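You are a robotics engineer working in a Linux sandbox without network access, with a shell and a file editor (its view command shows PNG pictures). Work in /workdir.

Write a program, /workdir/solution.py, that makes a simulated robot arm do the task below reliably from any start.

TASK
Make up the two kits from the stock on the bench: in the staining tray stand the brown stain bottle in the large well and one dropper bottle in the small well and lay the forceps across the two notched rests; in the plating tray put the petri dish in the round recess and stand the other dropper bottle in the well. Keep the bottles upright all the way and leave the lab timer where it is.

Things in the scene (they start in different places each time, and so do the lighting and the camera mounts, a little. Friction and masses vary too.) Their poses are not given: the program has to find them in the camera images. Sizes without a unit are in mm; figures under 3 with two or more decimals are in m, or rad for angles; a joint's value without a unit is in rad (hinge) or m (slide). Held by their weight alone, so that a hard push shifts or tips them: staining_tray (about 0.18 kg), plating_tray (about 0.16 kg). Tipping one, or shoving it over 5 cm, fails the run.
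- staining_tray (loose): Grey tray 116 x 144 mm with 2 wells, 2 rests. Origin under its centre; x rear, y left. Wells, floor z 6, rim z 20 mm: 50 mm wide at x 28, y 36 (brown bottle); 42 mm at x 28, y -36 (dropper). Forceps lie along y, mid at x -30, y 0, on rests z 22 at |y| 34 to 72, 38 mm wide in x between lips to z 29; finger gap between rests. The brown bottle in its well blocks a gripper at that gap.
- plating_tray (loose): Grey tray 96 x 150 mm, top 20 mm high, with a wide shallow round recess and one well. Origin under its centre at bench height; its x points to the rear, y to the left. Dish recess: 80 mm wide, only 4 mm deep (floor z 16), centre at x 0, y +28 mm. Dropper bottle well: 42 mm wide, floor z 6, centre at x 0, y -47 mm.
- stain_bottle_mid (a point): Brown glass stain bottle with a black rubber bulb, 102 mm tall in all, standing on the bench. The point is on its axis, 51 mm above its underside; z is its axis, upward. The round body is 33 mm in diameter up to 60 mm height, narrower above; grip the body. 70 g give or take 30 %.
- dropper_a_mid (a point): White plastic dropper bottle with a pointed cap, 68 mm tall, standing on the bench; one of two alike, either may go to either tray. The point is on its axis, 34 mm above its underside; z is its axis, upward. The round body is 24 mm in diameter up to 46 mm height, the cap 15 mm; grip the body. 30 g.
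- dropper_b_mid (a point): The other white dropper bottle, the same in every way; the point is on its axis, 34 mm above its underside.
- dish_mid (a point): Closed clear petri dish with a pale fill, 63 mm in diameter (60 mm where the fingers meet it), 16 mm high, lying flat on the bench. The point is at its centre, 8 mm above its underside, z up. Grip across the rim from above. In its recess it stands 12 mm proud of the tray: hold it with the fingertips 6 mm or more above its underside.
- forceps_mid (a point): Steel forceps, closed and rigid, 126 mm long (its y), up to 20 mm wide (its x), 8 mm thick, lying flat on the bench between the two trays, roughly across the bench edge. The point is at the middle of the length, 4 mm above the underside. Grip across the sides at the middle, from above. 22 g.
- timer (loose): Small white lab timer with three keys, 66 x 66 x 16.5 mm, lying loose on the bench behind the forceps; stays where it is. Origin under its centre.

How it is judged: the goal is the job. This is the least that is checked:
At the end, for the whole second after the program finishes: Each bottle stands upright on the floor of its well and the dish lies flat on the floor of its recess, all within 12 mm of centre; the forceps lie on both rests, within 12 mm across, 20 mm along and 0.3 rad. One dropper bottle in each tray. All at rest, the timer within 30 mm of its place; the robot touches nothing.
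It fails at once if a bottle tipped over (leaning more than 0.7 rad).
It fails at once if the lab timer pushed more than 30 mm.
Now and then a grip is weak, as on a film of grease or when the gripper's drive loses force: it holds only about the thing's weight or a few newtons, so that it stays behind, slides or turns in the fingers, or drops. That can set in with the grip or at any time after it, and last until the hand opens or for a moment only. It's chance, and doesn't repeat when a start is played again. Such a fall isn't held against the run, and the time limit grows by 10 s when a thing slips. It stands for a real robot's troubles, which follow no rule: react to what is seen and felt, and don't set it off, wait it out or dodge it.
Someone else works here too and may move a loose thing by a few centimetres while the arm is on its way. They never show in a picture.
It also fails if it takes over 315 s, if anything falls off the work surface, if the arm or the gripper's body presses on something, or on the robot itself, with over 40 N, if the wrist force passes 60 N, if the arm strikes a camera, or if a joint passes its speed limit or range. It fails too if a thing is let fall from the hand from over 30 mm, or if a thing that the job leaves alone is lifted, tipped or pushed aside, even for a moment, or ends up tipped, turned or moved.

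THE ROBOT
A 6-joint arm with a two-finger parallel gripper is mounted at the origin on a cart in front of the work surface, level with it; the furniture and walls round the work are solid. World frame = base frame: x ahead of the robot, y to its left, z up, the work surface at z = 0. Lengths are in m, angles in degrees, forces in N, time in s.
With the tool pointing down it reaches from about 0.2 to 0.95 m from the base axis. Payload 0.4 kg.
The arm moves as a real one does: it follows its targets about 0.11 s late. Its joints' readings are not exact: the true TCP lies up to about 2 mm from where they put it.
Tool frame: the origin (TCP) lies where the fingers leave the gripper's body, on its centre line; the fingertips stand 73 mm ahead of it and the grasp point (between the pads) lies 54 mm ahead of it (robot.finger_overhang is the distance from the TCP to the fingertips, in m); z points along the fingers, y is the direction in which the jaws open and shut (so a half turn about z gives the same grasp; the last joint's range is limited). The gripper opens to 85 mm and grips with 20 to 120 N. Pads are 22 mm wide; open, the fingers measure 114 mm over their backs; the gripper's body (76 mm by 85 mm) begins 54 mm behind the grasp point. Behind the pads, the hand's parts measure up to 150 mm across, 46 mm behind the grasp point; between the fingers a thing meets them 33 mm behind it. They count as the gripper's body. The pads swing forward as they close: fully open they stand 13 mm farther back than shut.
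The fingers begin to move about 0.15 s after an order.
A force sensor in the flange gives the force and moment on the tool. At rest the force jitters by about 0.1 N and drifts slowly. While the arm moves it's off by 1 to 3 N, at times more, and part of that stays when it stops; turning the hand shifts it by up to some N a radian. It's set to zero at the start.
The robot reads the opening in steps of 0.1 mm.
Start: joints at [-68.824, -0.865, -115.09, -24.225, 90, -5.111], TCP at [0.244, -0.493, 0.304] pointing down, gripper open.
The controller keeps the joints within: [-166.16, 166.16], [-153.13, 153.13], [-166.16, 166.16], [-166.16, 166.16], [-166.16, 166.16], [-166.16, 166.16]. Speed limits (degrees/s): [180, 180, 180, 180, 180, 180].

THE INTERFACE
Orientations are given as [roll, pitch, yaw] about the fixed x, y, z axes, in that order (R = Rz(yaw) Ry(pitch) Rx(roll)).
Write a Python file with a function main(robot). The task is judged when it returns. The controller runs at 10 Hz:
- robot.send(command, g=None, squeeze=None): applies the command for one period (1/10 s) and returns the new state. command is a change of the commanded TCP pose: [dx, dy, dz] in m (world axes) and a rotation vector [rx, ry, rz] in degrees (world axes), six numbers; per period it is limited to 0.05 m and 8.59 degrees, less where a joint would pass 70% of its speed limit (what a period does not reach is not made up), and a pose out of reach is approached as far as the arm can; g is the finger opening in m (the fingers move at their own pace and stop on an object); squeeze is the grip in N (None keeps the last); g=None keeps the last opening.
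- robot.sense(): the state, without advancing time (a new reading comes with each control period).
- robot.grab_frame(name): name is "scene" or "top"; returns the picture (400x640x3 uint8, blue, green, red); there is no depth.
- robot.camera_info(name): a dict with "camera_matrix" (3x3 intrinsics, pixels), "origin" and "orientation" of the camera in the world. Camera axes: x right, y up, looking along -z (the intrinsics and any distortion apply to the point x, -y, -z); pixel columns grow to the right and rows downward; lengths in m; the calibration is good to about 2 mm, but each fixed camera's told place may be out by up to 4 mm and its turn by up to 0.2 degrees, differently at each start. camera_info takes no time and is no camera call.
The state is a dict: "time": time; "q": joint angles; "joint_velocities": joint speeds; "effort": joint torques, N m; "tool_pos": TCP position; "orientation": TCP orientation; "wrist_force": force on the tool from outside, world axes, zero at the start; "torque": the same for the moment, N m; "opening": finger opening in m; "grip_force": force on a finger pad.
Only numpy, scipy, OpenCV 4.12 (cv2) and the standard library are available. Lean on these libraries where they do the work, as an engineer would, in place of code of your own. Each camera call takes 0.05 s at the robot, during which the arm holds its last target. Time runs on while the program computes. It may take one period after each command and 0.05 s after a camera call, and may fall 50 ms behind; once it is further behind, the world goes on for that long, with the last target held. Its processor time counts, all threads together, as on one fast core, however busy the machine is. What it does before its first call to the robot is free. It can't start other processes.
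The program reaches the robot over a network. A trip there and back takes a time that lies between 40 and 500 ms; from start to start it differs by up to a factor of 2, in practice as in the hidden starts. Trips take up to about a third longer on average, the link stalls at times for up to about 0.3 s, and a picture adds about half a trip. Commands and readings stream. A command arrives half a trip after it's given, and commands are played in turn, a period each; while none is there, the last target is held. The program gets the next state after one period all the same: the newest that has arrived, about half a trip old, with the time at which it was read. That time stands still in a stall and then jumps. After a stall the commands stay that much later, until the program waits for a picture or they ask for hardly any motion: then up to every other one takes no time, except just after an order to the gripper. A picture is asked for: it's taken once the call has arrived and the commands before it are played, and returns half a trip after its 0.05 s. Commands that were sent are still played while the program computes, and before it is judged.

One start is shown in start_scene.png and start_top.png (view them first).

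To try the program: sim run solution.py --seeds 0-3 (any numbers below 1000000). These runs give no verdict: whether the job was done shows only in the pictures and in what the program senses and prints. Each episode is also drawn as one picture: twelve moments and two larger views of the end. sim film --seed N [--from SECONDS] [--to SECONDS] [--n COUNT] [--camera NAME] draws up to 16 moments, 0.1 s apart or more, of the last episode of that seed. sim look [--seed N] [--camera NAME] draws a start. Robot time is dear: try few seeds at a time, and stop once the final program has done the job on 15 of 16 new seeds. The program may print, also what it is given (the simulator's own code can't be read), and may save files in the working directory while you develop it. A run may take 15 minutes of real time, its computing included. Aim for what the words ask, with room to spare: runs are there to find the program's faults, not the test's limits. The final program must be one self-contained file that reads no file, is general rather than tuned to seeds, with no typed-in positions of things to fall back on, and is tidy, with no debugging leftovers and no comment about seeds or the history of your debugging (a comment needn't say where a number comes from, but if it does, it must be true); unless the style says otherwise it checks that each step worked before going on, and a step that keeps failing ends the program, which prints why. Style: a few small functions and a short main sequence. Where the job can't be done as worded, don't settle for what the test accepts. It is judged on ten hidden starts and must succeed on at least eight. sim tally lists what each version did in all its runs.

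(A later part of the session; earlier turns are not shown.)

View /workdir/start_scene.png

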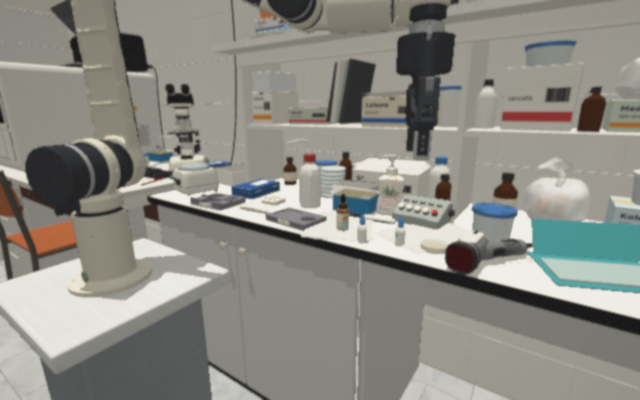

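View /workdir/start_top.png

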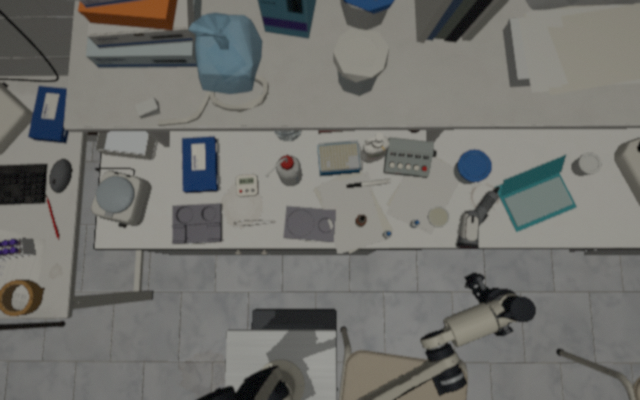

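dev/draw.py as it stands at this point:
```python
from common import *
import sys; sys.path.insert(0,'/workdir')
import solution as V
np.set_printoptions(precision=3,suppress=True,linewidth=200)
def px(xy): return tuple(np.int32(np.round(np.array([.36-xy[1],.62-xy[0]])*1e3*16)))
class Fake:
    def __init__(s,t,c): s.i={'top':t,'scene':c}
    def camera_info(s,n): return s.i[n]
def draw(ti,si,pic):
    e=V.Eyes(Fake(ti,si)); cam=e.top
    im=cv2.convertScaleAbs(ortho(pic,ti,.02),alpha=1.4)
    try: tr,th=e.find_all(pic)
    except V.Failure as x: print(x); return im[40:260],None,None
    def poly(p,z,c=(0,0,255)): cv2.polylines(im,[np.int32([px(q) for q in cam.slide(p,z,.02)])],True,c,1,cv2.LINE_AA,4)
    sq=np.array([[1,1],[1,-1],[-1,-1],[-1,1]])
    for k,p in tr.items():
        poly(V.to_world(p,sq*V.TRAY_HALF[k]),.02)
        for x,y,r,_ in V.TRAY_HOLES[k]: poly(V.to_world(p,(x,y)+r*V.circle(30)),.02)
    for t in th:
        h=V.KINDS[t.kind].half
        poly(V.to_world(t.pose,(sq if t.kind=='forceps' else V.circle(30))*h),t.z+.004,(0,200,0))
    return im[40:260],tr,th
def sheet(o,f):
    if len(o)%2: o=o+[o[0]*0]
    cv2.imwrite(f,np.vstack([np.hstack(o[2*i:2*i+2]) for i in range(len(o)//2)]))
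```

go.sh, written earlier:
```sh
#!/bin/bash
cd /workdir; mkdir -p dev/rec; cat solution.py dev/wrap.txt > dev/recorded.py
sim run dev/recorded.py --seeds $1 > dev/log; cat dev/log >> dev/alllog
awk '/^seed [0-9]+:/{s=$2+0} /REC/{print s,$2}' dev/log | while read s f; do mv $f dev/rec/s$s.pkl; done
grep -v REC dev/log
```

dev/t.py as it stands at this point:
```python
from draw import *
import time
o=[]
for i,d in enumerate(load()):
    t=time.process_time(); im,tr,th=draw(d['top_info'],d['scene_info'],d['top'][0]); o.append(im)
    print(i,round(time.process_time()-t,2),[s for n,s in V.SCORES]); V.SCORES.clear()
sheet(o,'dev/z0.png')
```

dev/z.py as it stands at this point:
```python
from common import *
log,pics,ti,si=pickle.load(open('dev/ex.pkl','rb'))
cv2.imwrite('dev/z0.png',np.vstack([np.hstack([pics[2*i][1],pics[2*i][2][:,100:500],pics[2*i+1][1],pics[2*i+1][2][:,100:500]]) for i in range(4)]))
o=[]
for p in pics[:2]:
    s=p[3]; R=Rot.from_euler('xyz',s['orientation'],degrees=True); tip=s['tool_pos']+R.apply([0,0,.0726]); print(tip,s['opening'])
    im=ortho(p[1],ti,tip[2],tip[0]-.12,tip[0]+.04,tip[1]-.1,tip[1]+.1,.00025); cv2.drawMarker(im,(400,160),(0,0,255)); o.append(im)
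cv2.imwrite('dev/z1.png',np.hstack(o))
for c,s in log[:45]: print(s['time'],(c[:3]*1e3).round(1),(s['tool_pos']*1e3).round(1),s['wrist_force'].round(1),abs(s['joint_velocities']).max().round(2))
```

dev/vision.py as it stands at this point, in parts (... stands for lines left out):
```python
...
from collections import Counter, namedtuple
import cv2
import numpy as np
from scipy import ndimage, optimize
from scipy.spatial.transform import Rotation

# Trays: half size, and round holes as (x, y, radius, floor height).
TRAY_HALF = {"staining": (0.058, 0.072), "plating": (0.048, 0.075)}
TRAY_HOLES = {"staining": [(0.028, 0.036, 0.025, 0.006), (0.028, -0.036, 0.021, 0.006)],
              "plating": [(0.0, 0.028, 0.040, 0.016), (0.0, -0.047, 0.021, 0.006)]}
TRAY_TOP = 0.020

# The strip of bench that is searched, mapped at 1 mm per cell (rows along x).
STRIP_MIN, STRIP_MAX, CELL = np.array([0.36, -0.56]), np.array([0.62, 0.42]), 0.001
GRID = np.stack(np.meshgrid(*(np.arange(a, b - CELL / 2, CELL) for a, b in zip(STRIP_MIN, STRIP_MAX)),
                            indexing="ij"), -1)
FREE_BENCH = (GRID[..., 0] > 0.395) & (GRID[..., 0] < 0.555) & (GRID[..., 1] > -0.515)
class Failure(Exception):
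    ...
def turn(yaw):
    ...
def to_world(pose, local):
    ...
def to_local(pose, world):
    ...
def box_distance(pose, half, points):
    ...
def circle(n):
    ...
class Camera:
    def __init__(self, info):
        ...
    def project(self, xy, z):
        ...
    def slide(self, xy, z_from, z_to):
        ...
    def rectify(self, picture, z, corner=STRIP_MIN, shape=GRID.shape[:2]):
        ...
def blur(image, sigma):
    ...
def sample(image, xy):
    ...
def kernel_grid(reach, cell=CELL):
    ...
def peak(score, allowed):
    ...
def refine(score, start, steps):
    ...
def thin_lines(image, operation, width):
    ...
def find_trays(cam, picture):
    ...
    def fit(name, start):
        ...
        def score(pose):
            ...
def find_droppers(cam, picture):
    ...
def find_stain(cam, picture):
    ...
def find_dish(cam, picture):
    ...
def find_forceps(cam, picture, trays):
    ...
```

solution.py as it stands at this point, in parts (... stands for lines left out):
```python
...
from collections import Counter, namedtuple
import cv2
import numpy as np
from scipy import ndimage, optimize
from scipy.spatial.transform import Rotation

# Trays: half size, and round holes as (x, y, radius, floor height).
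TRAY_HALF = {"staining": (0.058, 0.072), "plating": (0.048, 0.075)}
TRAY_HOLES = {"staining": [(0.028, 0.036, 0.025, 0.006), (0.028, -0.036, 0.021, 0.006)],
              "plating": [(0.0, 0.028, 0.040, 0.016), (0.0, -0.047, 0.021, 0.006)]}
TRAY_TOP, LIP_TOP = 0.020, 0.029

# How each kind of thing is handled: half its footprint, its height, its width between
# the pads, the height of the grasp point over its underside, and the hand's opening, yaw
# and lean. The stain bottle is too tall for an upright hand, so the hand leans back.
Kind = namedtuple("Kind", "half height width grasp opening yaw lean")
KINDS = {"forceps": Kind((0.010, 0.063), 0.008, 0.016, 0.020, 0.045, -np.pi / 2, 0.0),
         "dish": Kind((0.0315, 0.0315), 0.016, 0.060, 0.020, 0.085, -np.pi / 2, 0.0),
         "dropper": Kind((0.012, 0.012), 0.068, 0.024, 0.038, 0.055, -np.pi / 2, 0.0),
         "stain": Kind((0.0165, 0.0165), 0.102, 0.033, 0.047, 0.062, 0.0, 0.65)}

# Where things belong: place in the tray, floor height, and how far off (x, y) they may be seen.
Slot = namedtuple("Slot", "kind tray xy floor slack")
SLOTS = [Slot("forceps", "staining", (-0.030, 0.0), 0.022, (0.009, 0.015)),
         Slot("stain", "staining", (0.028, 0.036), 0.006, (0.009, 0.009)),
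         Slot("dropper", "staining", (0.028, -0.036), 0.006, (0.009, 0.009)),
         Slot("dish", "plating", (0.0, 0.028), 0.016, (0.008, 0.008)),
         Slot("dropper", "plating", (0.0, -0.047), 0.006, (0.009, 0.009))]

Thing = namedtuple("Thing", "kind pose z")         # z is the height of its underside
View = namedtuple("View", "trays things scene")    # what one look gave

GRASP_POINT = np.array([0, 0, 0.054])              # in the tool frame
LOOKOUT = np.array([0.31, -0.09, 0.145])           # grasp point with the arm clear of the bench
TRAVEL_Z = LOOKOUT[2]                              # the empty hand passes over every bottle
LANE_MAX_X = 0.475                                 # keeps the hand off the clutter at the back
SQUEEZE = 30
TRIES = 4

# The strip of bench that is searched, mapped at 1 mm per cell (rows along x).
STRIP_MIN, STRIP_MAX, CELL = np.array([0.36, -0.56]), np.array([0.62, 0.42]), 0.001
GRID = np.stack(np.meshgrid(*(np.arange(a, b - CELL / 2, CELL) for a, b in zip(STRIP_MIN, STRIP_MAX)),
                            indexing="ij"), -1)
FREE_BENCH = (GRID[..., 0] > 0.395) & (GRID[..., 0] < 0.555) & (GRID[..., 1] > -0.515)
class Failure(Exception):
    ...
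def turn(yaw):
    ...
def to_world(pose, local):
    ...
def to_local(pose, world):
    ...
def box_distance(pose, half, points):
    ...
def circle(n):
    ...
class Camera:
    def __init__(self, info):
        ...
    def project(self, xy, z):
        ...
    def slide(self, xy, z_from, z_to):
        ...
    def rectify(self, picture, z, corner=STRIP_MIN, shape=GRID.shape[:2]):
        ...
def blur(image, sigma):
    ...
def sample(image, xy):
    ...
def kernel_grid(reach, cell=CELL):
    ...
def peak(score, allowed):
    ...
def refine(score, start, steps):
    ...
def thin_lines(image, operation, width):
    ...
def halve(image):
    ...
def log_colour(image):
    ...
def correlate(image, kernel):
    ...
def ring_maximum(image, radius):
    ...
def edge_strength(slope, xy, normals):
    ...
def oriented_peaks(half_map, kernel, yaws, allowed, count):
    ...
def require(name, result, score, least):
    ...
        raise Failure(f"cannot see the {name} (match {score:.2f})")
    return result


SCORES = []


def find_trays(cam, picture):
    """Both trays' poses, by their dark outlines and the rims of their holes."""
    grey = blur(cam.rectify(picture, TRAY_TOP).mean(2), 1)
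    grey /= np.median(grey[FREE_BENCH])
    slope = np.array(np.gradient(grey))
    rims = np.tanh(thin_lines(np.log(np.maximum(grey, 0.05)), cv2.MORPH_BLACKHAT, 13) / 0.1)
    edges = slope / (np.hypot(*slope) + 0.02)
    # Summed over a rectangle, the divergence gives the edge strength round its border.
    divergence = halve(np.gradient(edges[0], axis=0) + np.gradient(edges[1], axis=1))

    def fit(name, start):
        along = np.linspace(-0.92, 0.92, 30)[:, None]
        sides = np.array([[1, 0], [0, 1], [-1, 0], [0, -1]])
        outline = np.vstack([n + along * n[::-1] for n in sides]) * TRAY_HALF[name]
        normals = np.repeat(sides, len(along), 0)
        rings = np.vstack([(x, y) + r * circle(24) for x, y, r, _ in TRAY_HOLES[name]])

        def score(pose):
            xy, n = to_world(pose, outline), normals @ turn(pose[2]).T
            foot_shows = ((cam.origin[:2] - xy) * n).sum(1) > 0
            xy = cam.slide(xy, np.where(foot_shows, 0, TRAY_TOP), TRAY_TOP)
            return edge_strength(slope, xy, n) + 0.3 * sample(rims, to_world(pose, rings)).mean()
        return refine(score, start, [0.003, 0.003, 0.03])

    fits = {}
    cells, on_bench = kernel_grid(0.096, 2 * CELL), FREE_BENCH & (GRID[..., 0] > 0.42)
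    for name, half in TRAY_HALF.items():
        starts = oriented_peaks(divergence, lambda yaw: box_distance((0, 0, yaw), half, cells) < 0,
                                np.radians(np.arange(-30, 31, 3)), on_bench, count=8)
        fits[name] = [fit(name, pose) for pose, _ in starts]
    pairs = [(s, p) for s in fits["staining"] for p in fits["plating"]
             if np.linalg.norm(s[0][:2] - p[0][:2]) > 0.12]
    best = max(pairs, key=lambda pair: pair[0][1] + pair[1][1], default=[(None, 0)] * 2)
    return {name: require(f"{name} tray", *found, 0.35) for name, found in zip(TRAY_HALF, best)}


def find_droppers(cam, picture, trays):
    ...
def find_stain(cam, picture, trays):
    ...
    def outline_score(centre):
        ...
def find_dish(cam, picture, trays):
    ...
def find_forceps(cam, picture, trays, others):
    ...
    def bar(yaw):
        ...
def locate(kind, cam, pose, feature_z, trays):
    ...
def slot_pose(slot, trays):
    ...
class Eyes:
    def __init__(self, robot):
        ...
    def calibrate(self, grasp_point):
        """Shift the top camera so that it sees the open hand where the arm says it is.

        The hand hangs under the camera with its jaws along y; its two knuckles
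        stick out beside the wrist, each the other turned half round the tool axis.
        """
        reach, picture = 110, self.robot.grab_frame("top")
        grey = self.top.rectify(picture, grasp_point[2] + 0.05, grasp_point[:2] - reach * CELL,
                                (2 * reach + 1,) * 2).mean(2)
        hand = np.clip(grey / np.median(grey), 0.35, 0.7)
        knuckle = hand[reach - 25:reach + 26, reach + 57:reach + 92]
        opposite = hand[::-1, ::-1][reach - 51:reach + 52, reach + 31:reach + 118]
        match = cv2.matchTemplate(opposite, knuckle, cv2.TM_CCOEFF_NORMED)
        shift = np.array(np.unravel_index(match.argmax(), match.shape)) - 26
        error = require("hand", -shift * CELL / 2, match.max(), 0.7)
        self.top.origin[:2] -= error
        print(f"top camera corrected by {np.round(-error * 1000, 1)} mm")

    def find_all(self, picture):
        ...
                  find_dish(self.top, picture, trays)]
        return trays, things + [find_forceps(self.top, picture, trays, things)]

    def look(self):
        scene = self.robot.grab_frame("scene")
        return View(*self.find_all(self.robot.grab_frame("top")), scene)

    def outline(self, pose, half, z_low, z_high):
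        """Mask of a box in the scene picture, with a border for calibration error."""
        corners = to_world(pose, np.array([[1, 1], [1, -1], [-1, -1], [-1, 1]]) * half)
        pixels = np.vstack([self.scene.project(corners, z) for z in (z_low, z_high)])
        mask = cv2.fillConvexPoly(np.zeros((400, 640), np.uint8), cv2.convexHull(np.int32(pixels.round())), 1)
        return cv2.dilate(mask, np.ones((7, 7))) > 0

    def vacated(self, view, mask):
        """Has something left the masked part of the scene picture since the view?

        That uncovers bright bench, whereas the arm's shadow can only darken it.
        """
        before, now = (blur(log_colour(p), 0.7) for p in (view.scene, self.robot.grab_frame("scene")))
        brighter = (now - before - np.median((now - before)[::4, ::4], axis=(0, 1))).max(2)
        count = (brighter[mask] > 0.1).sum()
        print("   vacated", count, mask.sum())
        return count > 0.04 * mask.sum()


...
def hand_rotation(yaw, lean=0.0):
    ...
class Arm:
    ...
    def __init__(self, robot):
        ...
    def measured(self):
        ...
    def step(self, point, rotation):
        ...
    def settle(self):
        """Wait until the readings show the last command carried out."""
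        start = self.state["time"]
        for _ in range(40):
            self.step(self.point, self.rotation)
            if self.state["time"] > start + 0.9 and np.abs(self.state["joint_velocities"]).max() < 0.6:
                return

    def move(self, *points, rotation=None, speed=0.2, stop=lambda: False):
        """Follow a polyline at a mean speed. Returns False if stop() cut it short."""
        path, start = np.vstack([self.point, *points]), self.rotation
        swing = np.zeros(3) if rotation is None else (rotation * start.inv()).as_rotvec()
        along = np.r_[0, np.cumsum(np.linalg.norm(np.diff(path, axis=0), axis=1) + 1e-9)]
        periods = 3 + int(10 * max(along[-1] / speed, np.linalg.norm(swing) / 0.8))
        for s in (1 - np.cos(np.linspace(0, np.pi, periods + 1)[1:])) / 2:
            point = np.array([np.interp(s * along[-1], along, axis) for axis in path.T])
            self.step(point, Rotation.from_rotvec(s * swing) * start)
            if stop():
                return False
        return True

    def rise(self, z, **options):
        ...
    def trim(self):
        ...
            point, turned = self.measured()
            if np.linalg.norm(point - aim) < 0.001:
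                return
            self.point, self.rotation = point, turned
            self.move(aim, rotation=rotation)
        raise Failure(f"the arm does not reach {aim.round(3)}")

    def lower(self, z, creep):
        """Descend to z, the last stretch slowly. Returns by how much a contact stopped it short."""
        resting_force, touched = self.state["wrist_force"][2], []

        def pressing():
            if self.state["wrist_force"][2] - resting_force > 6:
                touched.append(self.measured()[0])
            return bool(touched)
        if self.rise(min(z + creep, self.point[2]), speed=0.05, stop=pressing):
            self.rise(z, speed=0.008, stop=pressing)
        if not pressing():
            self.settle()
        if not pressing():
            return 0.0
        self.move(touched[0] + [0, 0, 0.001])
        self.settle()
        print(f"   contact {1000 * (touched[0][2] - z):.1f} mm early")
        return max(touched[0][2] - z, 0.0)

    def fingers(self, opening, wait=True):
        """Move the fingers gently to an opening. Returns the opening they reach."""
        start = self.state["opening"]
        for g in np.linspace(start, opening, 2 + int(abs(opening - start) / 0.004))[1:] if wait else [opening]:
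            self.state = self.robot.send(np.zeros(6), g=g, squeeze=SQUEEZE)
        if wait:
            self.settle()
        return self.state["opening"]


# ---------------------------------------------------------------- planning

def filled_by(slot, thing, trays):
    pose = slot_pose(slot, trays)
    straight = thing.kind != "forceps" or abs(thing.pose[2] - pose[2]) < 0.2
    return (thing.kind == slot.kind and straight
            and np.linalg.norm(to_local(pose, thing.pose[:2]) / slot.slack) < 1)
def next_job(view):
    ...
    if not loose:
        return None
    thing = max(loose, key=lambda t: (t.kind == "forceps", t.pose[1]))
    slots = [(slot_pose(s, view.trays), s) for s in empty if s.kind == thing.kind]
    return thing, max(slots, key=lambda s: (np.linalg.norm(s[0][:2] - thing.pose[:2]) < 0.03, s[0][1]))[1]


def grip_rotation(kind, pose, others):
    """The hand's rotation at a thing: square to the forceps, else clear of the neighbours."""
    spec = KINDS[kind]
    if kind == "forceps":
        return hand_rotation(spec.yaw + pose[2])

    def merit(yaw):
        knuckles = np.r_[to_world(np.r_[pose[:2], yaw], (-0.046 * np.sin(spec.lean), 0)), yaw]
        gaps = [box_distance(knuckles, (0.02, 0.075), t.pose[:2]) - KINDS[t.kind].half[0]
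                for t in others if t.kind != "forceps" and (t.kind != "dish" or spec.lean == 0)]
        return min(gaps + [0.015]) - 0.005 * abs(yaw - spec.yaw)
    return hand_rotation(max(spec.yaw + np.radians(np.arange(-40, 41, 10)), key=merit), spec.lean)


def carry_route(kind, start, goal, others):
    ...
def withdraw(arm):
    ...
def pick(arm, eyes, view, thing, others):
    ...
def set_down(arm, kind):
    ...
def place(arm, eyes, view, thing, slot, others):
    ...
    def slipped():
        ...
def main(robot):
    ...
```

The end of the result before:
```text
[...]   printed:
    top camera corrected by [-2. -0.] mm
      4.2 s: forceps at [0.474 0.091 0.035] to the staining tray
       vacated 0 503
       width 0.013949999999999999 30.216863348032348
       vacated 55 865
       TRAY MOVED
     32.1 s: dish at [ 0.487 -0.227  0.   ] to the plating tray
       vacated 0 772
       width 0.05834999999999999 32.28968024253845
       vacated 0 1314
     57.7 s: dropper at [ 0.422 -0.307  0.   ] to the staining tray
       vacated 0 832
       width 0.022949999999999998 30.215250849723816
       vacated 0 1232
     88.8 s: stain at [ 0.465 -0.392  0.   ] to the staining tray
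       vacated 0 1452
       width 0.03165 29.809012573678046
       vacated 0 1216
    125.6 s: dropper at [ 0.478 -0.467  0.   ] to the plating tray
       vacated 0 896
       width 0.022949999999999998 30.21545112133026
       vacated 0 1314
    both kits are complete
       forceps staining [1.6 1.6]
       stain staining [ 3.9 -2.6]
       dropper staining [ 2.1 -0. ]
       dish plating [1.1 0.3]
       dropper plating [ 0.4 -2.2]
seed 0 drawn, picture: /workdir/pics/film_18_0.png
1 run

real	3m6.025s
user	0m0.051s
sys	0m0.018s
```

```bash
cd /workdir; cat > dev/v.py <<'E'
from draw import *
o=[];sc=[]
for s in sys.argv[1:]:
    log,pics,ti,si=pickle.load(open(f'dev/rec/s{s}.pkl','rb'))
    tops=[p for p in pics if p[0]=='top']
    for n,t,p in tops[1:]:
        im=draw(ti,si,p)[0].copy(); cv2.putText(im,f'{s} {t:.0f}',(5,15),0,.5,(0,0,255)); o.append(im); print(s,round(t),[x for n,x in V.SCORES]); V.SCORES.clear()
    for n,t,p in pics:
        if n=='scene':
            im=cv2.resize(p[140:280,170:490],None,fx=2,fy=2,interpolation=cv2.INTER_CUBIC); cv2.putText(im,f'{s} {t:.0f}',(5,15),0,.5,(0,0,255)); sc.append(im)
sheet(o,'dev/z0.png')
sc=sc[:21]; sc+=[sc[0]*0]*(-len(sc)%3); cv2.imwrite('dev/z1.png',np.vstack([np.hstack(sc[i:i+3]) for i in range(0,len(sc),3)]))
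cv2.imwrite('dev/z2.png',ortho(tops[0][2],ti,.195,.2,.42,-.2,.02,.0004))
E
python3 dev/v.py 0
```

View /workdir/pics/film_18_0.png

View /workdir/dev/z0.png

View /workdir/dev/z1.png

View /workdir/dev/z2.png

```text
0 7 [0.97, 0.91, 0.5, 0.48, 1.24, 1.04, 0.17]
0 34 [0.97, 0.91, 0.5, 0.48, 1.25, 1.04, 0.3]
0 59 [0.97, 0.93, 0.49, 0.48, 1.25, 1.13, 0.31]
0 90 [0.97, 0.93, 0.48, 0.46, 1.26, 1.13, 0.31]
0 127 [0.91, 0.92, 0.47, 0.46, 1.39, 1.12, 0.3]
0 156 [0.91, 0.92, 0.47, 0.46, 1.41, 1.13, 0.3]
```

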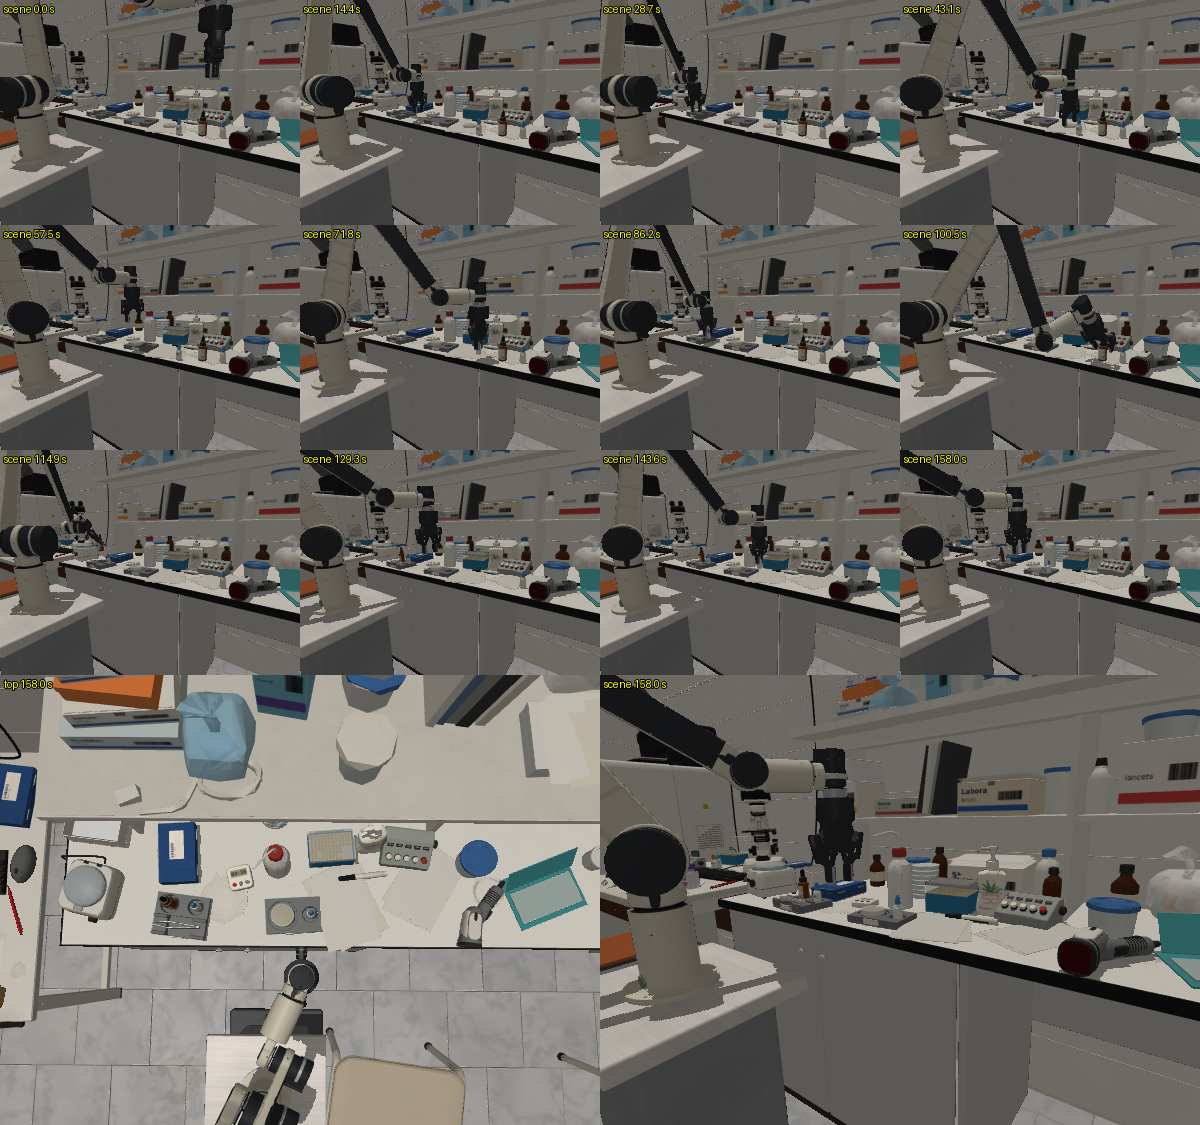

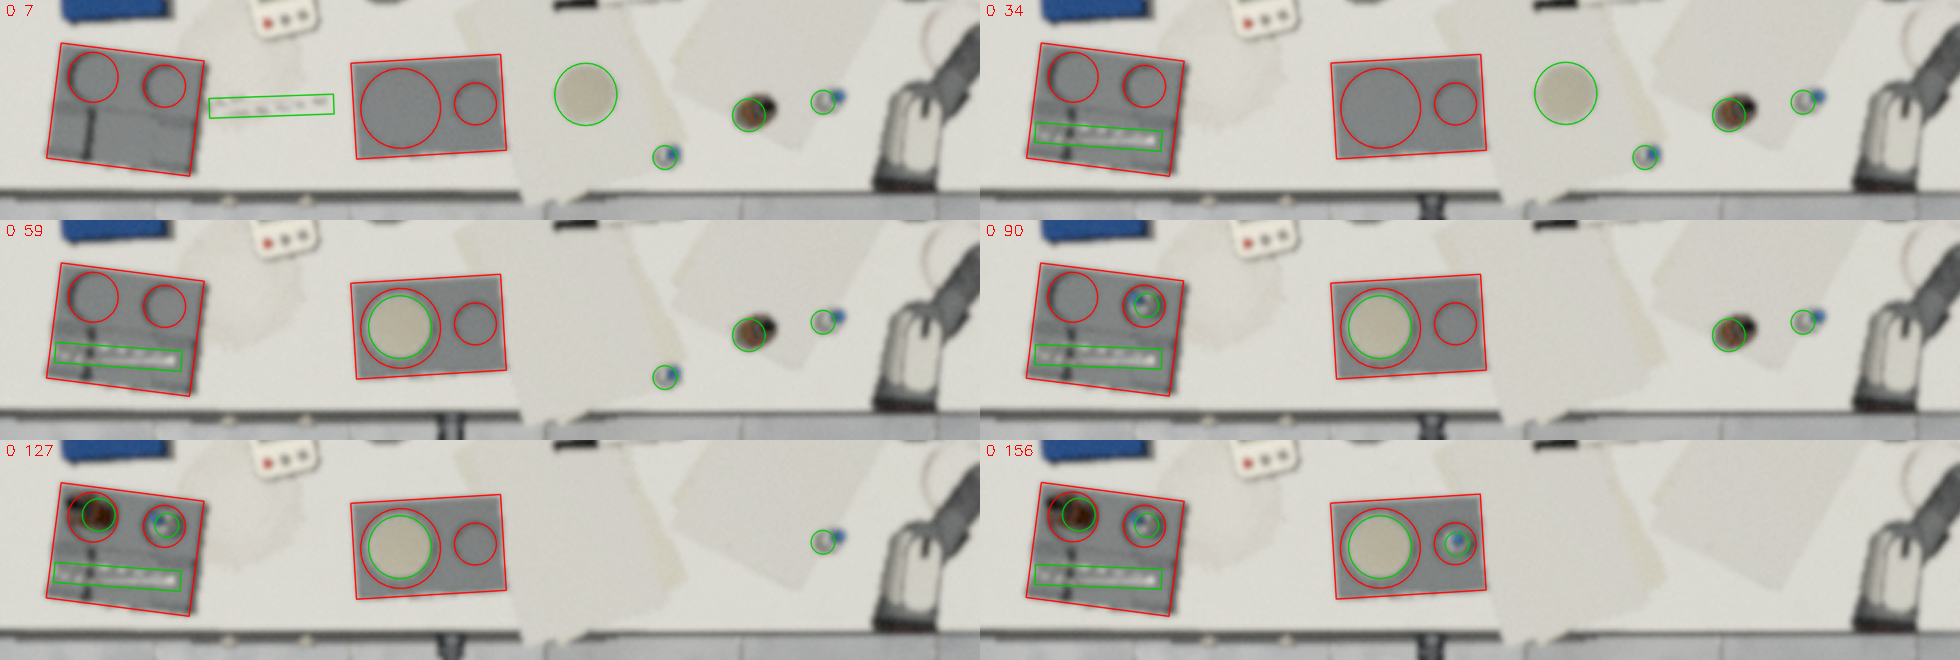

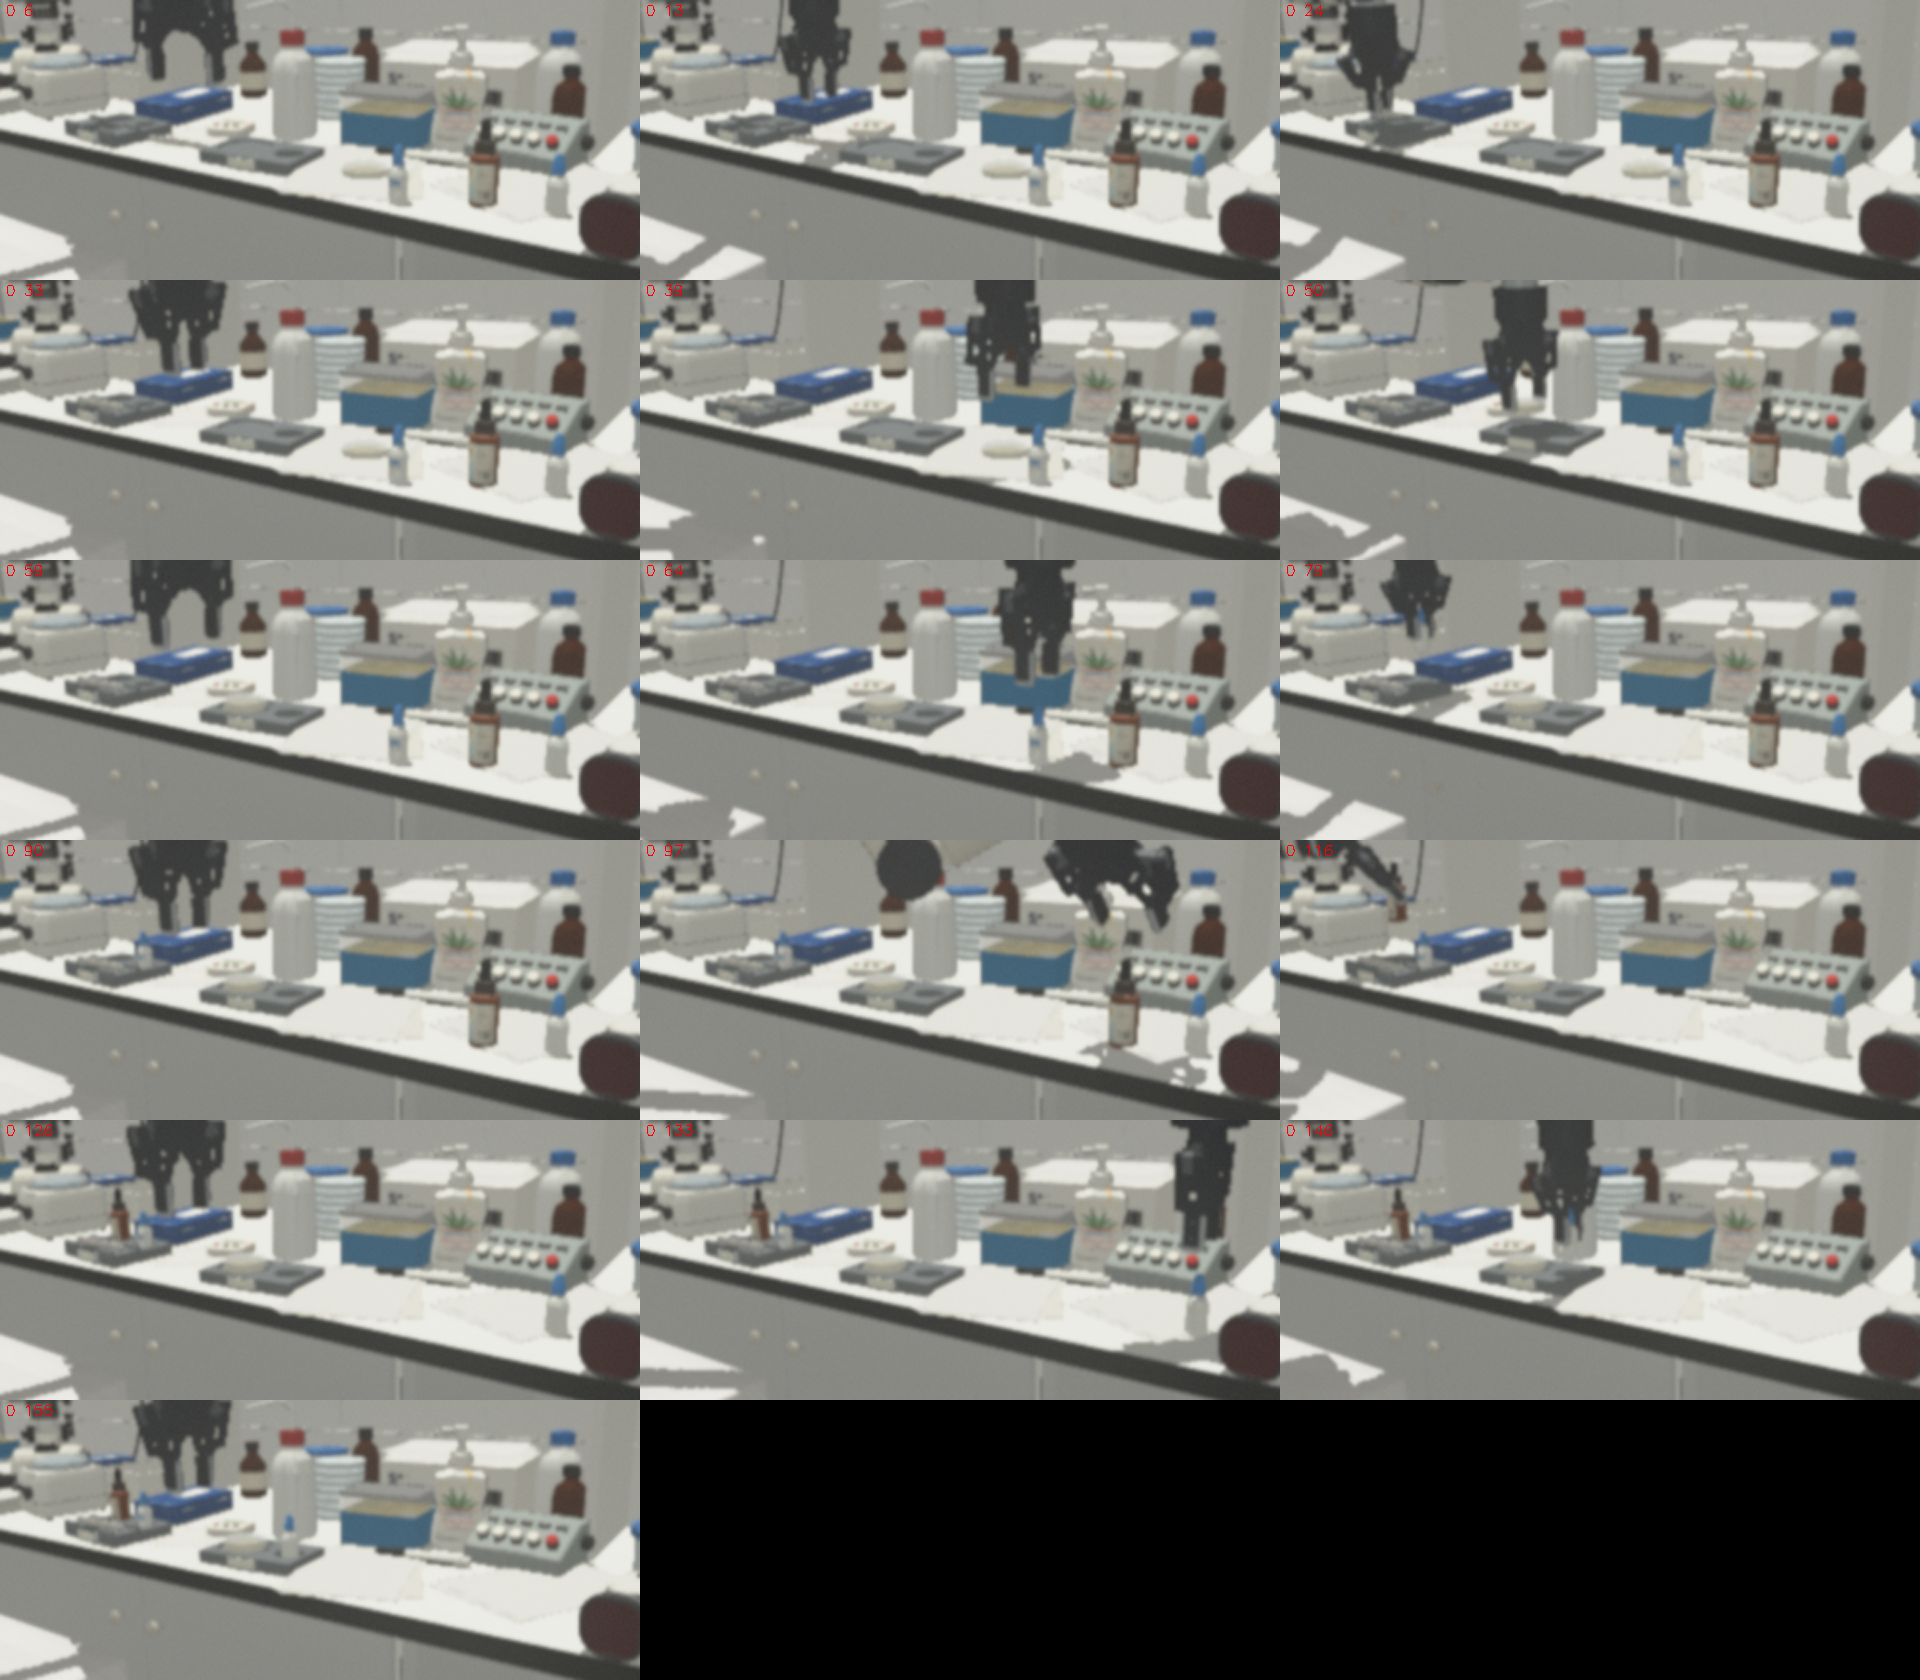

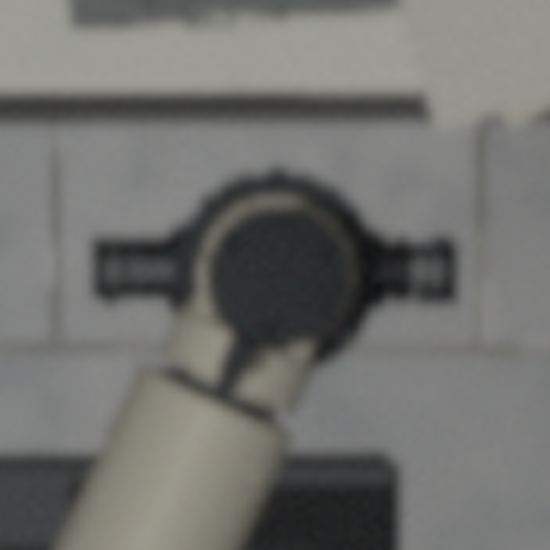

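```bash
cd /workdir; python3 - <<'E'
s=open('solution.py').read()
def rep(a,b):
    global s
    assert s.count(a)==1,a
    s=s.replace(a,b)
rep('''def find_trays(cam, picture):
    """Both trays' poses, by their dark outlines and the rims of their holes."""''','''def tray_fits(cam, picture):
    """Each tray's candidate (pose, score) fits, by its dark outline and the rims of its holes."""''')
rep('''        fits[name] = [fit(name, pose) for pose, _ in starts]
''','''        fits[name] = [fit(name, pose) for pose, _ in starts]
    return fits


def find_trays(cam, picture):
    fits = tray_fits(cam, picture)
''')
rep('''        hand = np.clip(grey / np.median(grey), 0.35, 0.7)
''','''        hand = np.clip(cv2.morphologyEx(grey, cv2.MORPH_OPEN, np.ones((13, 13))) / np.median(grey), 0.35, 0.7)
''')
rep('''    def outline(self, pose''','''    def refind_tray(self, name, last_pose):
        fits = tray_fits(self.top, self.robot.grab_frame("top"))[name]
        near = [fit for fit in fits if np.linalg.norm(fit[0][:2] - last_pose[:2]) < 0.08]
        return require(f"{name} tray", *max(near, key=lambda fit: fit[1], default=(None, 0)), 0.35)

    def outline(self, pose''')
rep('''    def vacated(self''','''    def thing_outline(self, thing):
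        spec = KINDS[thing.kind]
        return self.outline(thing.pose, spec.half, thing.z, thing.z + spec.height)

    def vacated(self''')
rep('''        print("   vacated", count, mask.sum())
        return count > 0.04 * mask.sum()''','''        if count: print("   vacated", count, mask.sum())
        return count > 12''')
rep("SQUEEZE = 30","SQUEEZE = 20")
rep('''Kind = namedtuple("Kind", "half height width grasp opening yaw lean")
KINDS = {"forceps": Kind((0.010, 0.063), 0.008, 0.016, 0.020, 0.045, -np.pi / 2, 0.0),
         "dish": Kind((0.0315, 0.0315), 0.016, 0.060, 0.020, 0.085, -np.pi / 2, 0.0),
         "dropper": Kind((0.012, 0.012), 0.068, 0.024, 0.038, 0.055, -np.pi / 2, 0.0),
         "stain": Kind((0.0165, 0.0165), 0.102, 0.033, 0.047, 0.062, 0.0, 0.65)}''',
'''Kind = namedtuple("Kind", "half height width grasp opening yaw lean carry")
KINDS = {"forceps": Kind((0.010, 0.063), 0.008, 0.015, 0.020, 0.045, -np.pi / 2, 0.0, 0.042),
         "dish": Kind((0.0315, 0.0315), 0.016, 0.059, 0.020, 0.085, -np.pi / 2, 0.0, 0.042),
         "dropper": Kind((0.012, 0.012), 0.068, 0.023, 0.038, 0.055, -np.pi / 2, 0.0, 0.055),
         "stain": Kind((0.0165, 0.0165), 0.102, 0.032, 0.047, 0.062, 0.0, 0.65, 0.080)}''')
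rep("TRAY_TOP, LIP_TOP = 0.020, 0.029","TRAY_TOP = 0.020")
i=s.index('    def move(self, *points'); j=s.index('    def rise(')
s=s[:i]+'''    def move(self, *points, rotation=None, speed=0.28, stop=lambda: False):
        """Follow a polyline, easing in and out. Returns False if stop() cut it short."""
        path, start = np.vstack([self.point, *points]), self.rotation
        swing = np.zeros(3) if rotation is None else (rotation * start.inv()).as_rotvec()
        along = np.r_[0, np.cumsum(np.linalg.norm(np.diff(path, axis=0), axis=1) + 1e-9)]
        periods = 1 + int(10 * max(along[-1] / speed, np.linalg.norm(swing) / TURN_SPEED))
        pace = np.convolve(np.ones(periods), np.hanning(7 + int(speed * 12))[1:-1])
        for s in np.cumsum(pace) / pace.sum():
            point = np.array([np.interp(s * along[-1], along, axis) for axis in path.T])
            self.step(point, Rotation.from_rotvec(s * swing) * start)
            if stop():
                return False
        return True

'''+s[j:]
rep("SQUEEZE = 20","TURN_SPEED = 1.0\nSQUEEZE = 20")
i=s.index('    def fingers('); j=s.index('# ---------------------------------------------------------------- planning')
s=s[:i]+'''    def order_fingers(self, opening):
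        self.state = self.robot.send(np.zeros(6), g=opening, squeeze=SQUEEZE)

    def ease_fingers(self, opening):
        start = self.state["opening"]
        for g in np.linspace(start, opening, 2 + int(abs(opening - start) / 0.004))[1:]:
            self.order_fingers(g)

    def grip(self, width):
        """Close gently on a thing of about this width. Returns the width found."""
        self.ease_fingers(width - 0.005)
        self.order_fingers(0)
        self.settle()
        return self.state["opening"]

    def release(self, opening):
        self.ease_fingers(opening)
        self.settle()
        if self.state["opening"] < opening - 0.005:
            self.settle()


'''+s[j:]
rep('''speed=0.05, stop=pressing):
            self.rise(z, speed=0.008''','''speed=0.06, stop=pressing):
            self.rise(z, speed=0.010''')
i=s.index('def grip_rotation(')
s=s[:i]+'''def hand_gap(kind, xy, yaw, other):
    """Room between another thing and the hand's fingers and knuckles, seen from above."""
    knuckles = to_world(np.r_[xy, yaw], (-0.046 * np.sin(KINDS[kind].lean), 0))
    return box_distance(np.r_[knuckles, yaw], (0.02, 0.075), other.pose[:2]) - KINDS[other.kind].half[0]


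def grip_yaw(kind, pose, others):
    """The hand's yaw at a thing: square to the forceps, else clear of the neighbours."""
    spec = KINDS[kind]
    if kind == "forceps":
        return spec.yaw + pose[2]
    in_the_way = [t for t in others if t.z + KINDS[t.kind].height > spec.grasp - 0.015 and t.kind != "forceps"]
    return max(spec.yaw + np.radians(np.arange(-40, 41, 10)), key=lambda yaw: (
        min([0.015] + [hand_gap(kind, pose[:2], yaw, t) for t in in_the_way]) - 0.005 * abs(yaw - spec.yaw)))


def carry_route(kind, start, goal, others):
    """Waypoints for the grasp point between two (x, y, hand yaw), clear of all other things."""
    route = np.linspace(start, goal, 40)
    from_ends = np.minimum(*(np.linalg.norm(route[:, :2] - end[:2], axis=1) for end in (start, goal)))
    route[:, 0] -= np.maximum(route[:, 0] - LANE_MAX_X, 0) * np.minimum(from_ends / 0.08, 1)
    spec = KINDS[kind]
    z = spec.carry + spec.grasp
    for other in others:
        top = other.z + KINDS[other.kind].height + 0.012
        gap = np.linalg.norm(route[:, :2] - other.pose[:2], axis=1).min() - KINDS[other.kind].half[0]
        if gap < spec.half[1] + 0.012:
            z = max(z, top + spec.grasp)
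        elif min(hand_gap(kind, p[:2], p[2], other) for p in route) < 0.010:
            z = max(z, top + 0.02)
    return np.c_[route[:, :2], np.full(len(route), z)]


def parking_place(view, thing, near):
    """The closest spot of free bench; the thing's own former place counts as one."""
    free = FREE_BENCH & (np.abs(GRID[..., 0] - 0.465) < 0.035) & (np.abs(GRID[..., 1] + 0.15) < 0.3)
    reach = KINDS[thing.kind].half[1]
    for name, pose in view.trays.items():
        free &= box_distance(pose, TRAY_HALF[name], GRID) > reach + 0.025
    for other in neighbours(view, thing):
        free &= np.linalg.norm(GRID - other.pose[:2], axis=-1) > 0.075
    spots = np.vstack([np.r_[thing.pose[:2], thing.z], np.c_[GRID[free], np.zeros(free.sum())]])
    return spots[np.linalg.norm(spots[:, :2] - near, axis=1).argmin()]


def neighbours(view, thing):
    return [other for other in view.things if other is not thing]


# ---------------------------------------------------------------- the steps

class Mishap(Exception):
    """A step that went wrong but may be tried again after a fresh look."""


def pick(arm, eyes, view, thing, check):
    """Grip a thing from above. Returns the hand's yaw."""
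    spec, yaw = KINDS[thing.kind], grip_yaw(thing.kind, thing.pose, neighbours(view, thing))
    arm.order_fingers(spec.opening)
    arm.move(np.r_[thing.pose[:2], TRAVEL_Z], rotation=hand_rotation(yaw, spec.lean))
    close_by = [t for t in view.things if np.linalg.norm(t.pose[:2] - thing.pose[:2]) < 0.11]
    arm.rise(thing.z + max(spec.height + 0.045, 0.09), speed=0.12)
    arm.trim()
    if check and eyes.vacated(view, np.any([eyes.thing_outline(t) for t in close_by], axis=0)):
        raise Mishap("something here has been moved")
    if arm.lower(thing.z + spec.grasp, creep=0.008) > 0.004:
        raise Mishap("the fingers met something on the way down")
    width = arm.grip(spec.width)
    if abs(width - spec.width) > 0.005:
        arm.release(spec.opening)
        raise Mishap(f"the fingers closed to {1000 * width:.0f} mm")
    return yaw


class Load:
    """A thing in the hand."""

    def __init__(self, arm, view, thing, yaw):
        self.arm, self.view, self.thing, self.yaw = arm, view, thing, yaw
        self.spec, self.width = KINDS[thing.kind], arm.state["opening"]

    def slipped(self):
        state = self.arm.state
        return abs(state["opening"] - self.width) > 0.002 or state["grip_force"] < 0.4 * SQUEEZE

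    def carry_to(self, pose):
        """Bring it over a pose, watching the grip all the way."""
        arm, kind, others = self.arm, self.thing.kind, neighbours(self.view, self.thing)
        start, self.yaw = np.r_[arm.point[:2], self.yaw], grip_yaw(kind, pose, others)
        route = carry_route(kind, start, np.r_[pose[:2], self.yaw], others)
        held = arm.move(route[0], speed=0.08, stop=self.slipped)
        arm.settle()
        if held and not self.slipped():
            held = arm.move(*route, rotation=hand_rotation(self.yaw, self.spec.lean), speed=0.12, stop=self.slipped)
            arm.trim()
        if not held or self.slipped():
            print("   SLIP", arm.state["time"], arm.state["opening"], arm.state["grip_force"], arm.point)
            self.park()
            raise Mishap("it slipped")

    def park(self):
        """Put it down on free bench, feeling for the bench since it may hang low."""
        arm = self.arm
        if arm.state["opening"] > 0.003:
            spot = parking_place(self.view, self.thing, arm.point[:2])
            if np.linalg.norm(spot[:2] - arm.point[:2]) > 0.01:
                arm.rise(max(arm.point[2], self.spec.grasp + self.spec.carry + 0.02), speed=0.08)
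                arm.move(np.r_[spot[:2], arm.point[2]], speed=0.12)
                arm.settle()
            arm.lower(spot[2] + self.spec.grasp, creep=self.spec.carry, stop=lambda: arm.state["opening"] < 0.003)
        arm.release(self.spec.opening)


def place(arm, eyes, load, slot):
    """Carry the load to its slot and let go of it there."""
    spec, trays = load.spec, dict(load.view.trays)
    load.carry_to(slot_pose(slot, trays))
    hidden = eyes.thing_outline(load.thing) | eyes.outline(
        slot_pose(slot, trays), np.maximum(spec.half, 0.025), arm.point[2] - spec.grasp, TRAVEL_Z)
    if eyes.vacated(load.view, eyes.outline(trays[slot.tray], TRAY_HALF[slot.tray], 0, TRAY_TOP) & ~hidden):
        print("   the tray seems to have been moved: stepping aside for a look")
        here, (there,) = trays[slot.tray], [pose for name, pose in trays.items() if name != slot.tray]
        load.carry_to(np.array([0.45, here[1] + 0.24 * np.sign(there[1] - here[1]), here[2]]))
        trays[slot.tray] = eyes.refind_tray(slot.tray, here)
        print("   by", trays[slot.tray] - here)
        load.carry_to(slot_pose(slot, trays))
    if arm.lower(slot.floor + spec.grasp + 0.0005, creep=min(spec.height, 0.03)) > 0.009:
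        arm.rise(spec.grasp + spec.carry, speed=0.08)
        load.park()
        raise Mishap("it touched down too soon")
    arm.release(min(spec.width + 0.018, spec.opening))


def main(robot):
    arm, eyes, tries, doubted = Arm(robot), Eyes(robot), Counter(), None
    try:
        arm.move(LOOKOUT, rotation=hand_rotation(0))
        arm.trim()
        eyes.calibrate(arm.measured()[0])
        while job := next_job(view := eyes.look()):
            thing, slot = job
            tries[slot] += 1
            if tries[slot] > TRIES:
                raise Failure(f"the {thing.kind} is not in the {slot.tray} tray after {TRIES} tries")
            print(f"{arm.state['time']:5.1f} s: {thing.kind} at {thing.pose.round(3)} to the {slot.tray} tray")
            check = doubted is None or np.linalg.norm(thing.pose[:2] - doubted) > 0.004
            try:
                place(arm, eyes, Load(arm, view, thing, pick(arm, eyes, view, thing, check)), slot)
            except Mishap as why:
                print(f"   looking again: {why}")
                doubted = thing.pose[:2]
            arm.rise(max(TRAVEL_Z, arm.point[2]), speed=0.15)
            arm.move(LOOKOUT, rotation=hand_rotation(-np.pi / 2))
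        print("both kits are complete")
        for s in SLOTS:
            for t in view.things:
                if filled_by(s, t, view.trays):
                    print("  ", s.kind, s.tray, (1000 * to_local(slot_pose(s, view.trays), t.pose[:2])).round(1), end="")
    except Failure as why:
        print(f"stopped: {why}")
'''
rep('def lower(self, z, creep):','def lower(self, z, creep, stop=lambda: False):')
rep('''speed=0.06, stop=pressing):
            self.rise(z, speed=0.010, stop=pressing)''','''speed=0.06, stop=lambda: pressing() or stop()):
            self.rise(z, speed=0.010, stop=lambda: pressing() or stop())''')
rep("LOOKOUT = np.array([0.31, -0.09, 0.145]) ","LOOKOUT = np.array([0.31, -0.09, 0.160]) ")
rep("TRAVEL_Z = LOOKOUT[2]  ","TRAVEL_Z = 0.145       ")
open('solution.py','w').write(s)
E
time dev/go.sh 1-4
```

```text
seed 1: ran (163.92 s, 5.92 s of it while the program computed)
  peaks (forces smoothed over 0.04 s; joint_speed as a share of its limit): {'wrist_N': 3.26, 'joint_speed': 0.42}
  printed:
    top camera corrected by [ 3. -4.] mm
      4.8 s: forceps at [0.459 0.072 0.244] to the staining tray
     31.4 s: stain at [ 0.432 -0.226  0.   ] to the staining tray
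     62.1 s: dish at [ 0.476 -0.311  0.   ] to the plating tray
     95.2 s: dropper at [ 0.456 -0.391  0.   ] to the plating tray
    129.8 s: dropper at [ 0.481 -0.467  0.   ] to the staining tray
    both kits are complete
       forceps staining [ 2.7 -0.8]   stain staining [ 4.2 -0. ]   dropper staining [-0.6 -3.4]   dish plating [-0. -2.]   dropper plating [ 1.2 -1.8]
seed 2: ran (202.14 s, 8.93 s of it while the program computed)
  peaks (forces smoothed over 0.04 s; joint_speed as a share of its limit): {'wrist_N': 23.45, 'joint_speed': 0.46}; upsets: ['stain_bottle was moved 19 mm at 111.5 s']
  printed:
    top camera corrected by [-2.5  0.5] mm
      4.7 s: forceps at [0.536 0.118 0.209] to the staining tray
       contact 12.1 mm early
       looking again: the fingers met something on the way down
     20.0 s: forceps at [0.537 0.112 0.244] to the staining tray
       contact 11.8 mm early
       looking again: the fingers met something on the way down
     34.2 s: forceps at [ 0.457  0.085 -0.244] to the staining tray
     60.4 s: dropper at [ 0.47  -0.228  0.   ] to the staining tray
     91.2 s: forceps at [0.447 0.219 0.384] to the staining tray
       contact 4.9 mm early
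       looking again: the fingers met something on the way down
    106.3 s: dish at [ 0.468 -0.31   0.   ] to the plating tray
    133.4 s: dropper at [ 0.474 -0.389  0.   ] to the plating tray
    162.6 s: stain at [ 0.505 -0.475  0.   ] to the staining tray
    both kits are complete
       forceps staining [ 1.9 -6.6]   stain staining [2.  1.3]   dropper staining [2.5 1.9]   dish plating [1.1 0.9]   dropper plating [ 0.5 -0.9]
seed 3: ran (74.13 s, 4.73 s of it while the program computed)
  peaks (forces smoothed over 0.04 s; joint_speed as a share of its limit): {'wrist_N': 17.28, 'joint_speed': 0.43}; upsets: ['stain_bottle was moved 25 mm at 22.8 s']
  printed:
    top camera corrected by [0.5 4. ] mm
      4.8 s: forceps at [0.456 0.089 0.14 ] to the staining tray
     30.8 s: forceps at [0.538 0.077 0.209] to the staining tray
       contact 11.9 mm early
       looking again: the fingers met something on the way down
     44.2 s: forceps at [0.537 0.077 0.279] to the staining tray
       contact 11.9 mm early
       looking again: the fingers met something on the way down
     56.9 s: forceps at [0.54 0.08 0.14] to the staining tray
       contact 11.9 mm early
       looking again: the fingers met something on the way down
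    stopped: the forceps is not in the staining tray after 4 tries
seed 4: ran (74.21 s, 5.07 s of it while the program computed)
  peaks (forces smoothed over 0.04 s; joint_speed as a share of its limit): {'wrist_N': 17.71, 'joint_speed': 0.43}
  printed:
    top camera corrected by [ 4.5 -1. ] mm
      4.7 s: forceps at [ 0.458  0.096 -0.209] to the staining tray
     31.1 s: forceps at [0.542 0.109 0.07 ] to the staining tray
       contact 11.9 mm early
       looking again: the fingers met something on the way down
     44.6 s: forceps at [0.541 0.105 0.175] to the staining tray
       contact 11.9 mm early
       looking again: the fingers met something on the way down
     58.0 s: forceps at [0.542 0.106 0.14 ] to the staining tray
       contact 11.9 mm early
       looking again: the fingers met something on the way down
    stopped: the forceps is not in the staining tray after 4 tries
seed 1 drawn, picture: /workdir/pics/film_22_1.png
seed 2 drawn, picture: /workdir/pics/film_22_2.png
seed 3 drawn, picture: /workdir/pics/film_22_3.png
seed 4 drawn, picture: /workdir/pics/film_22_4.png
4 run

real	4m8.256s
user	0m0.057s
sys	0m0.019s
```

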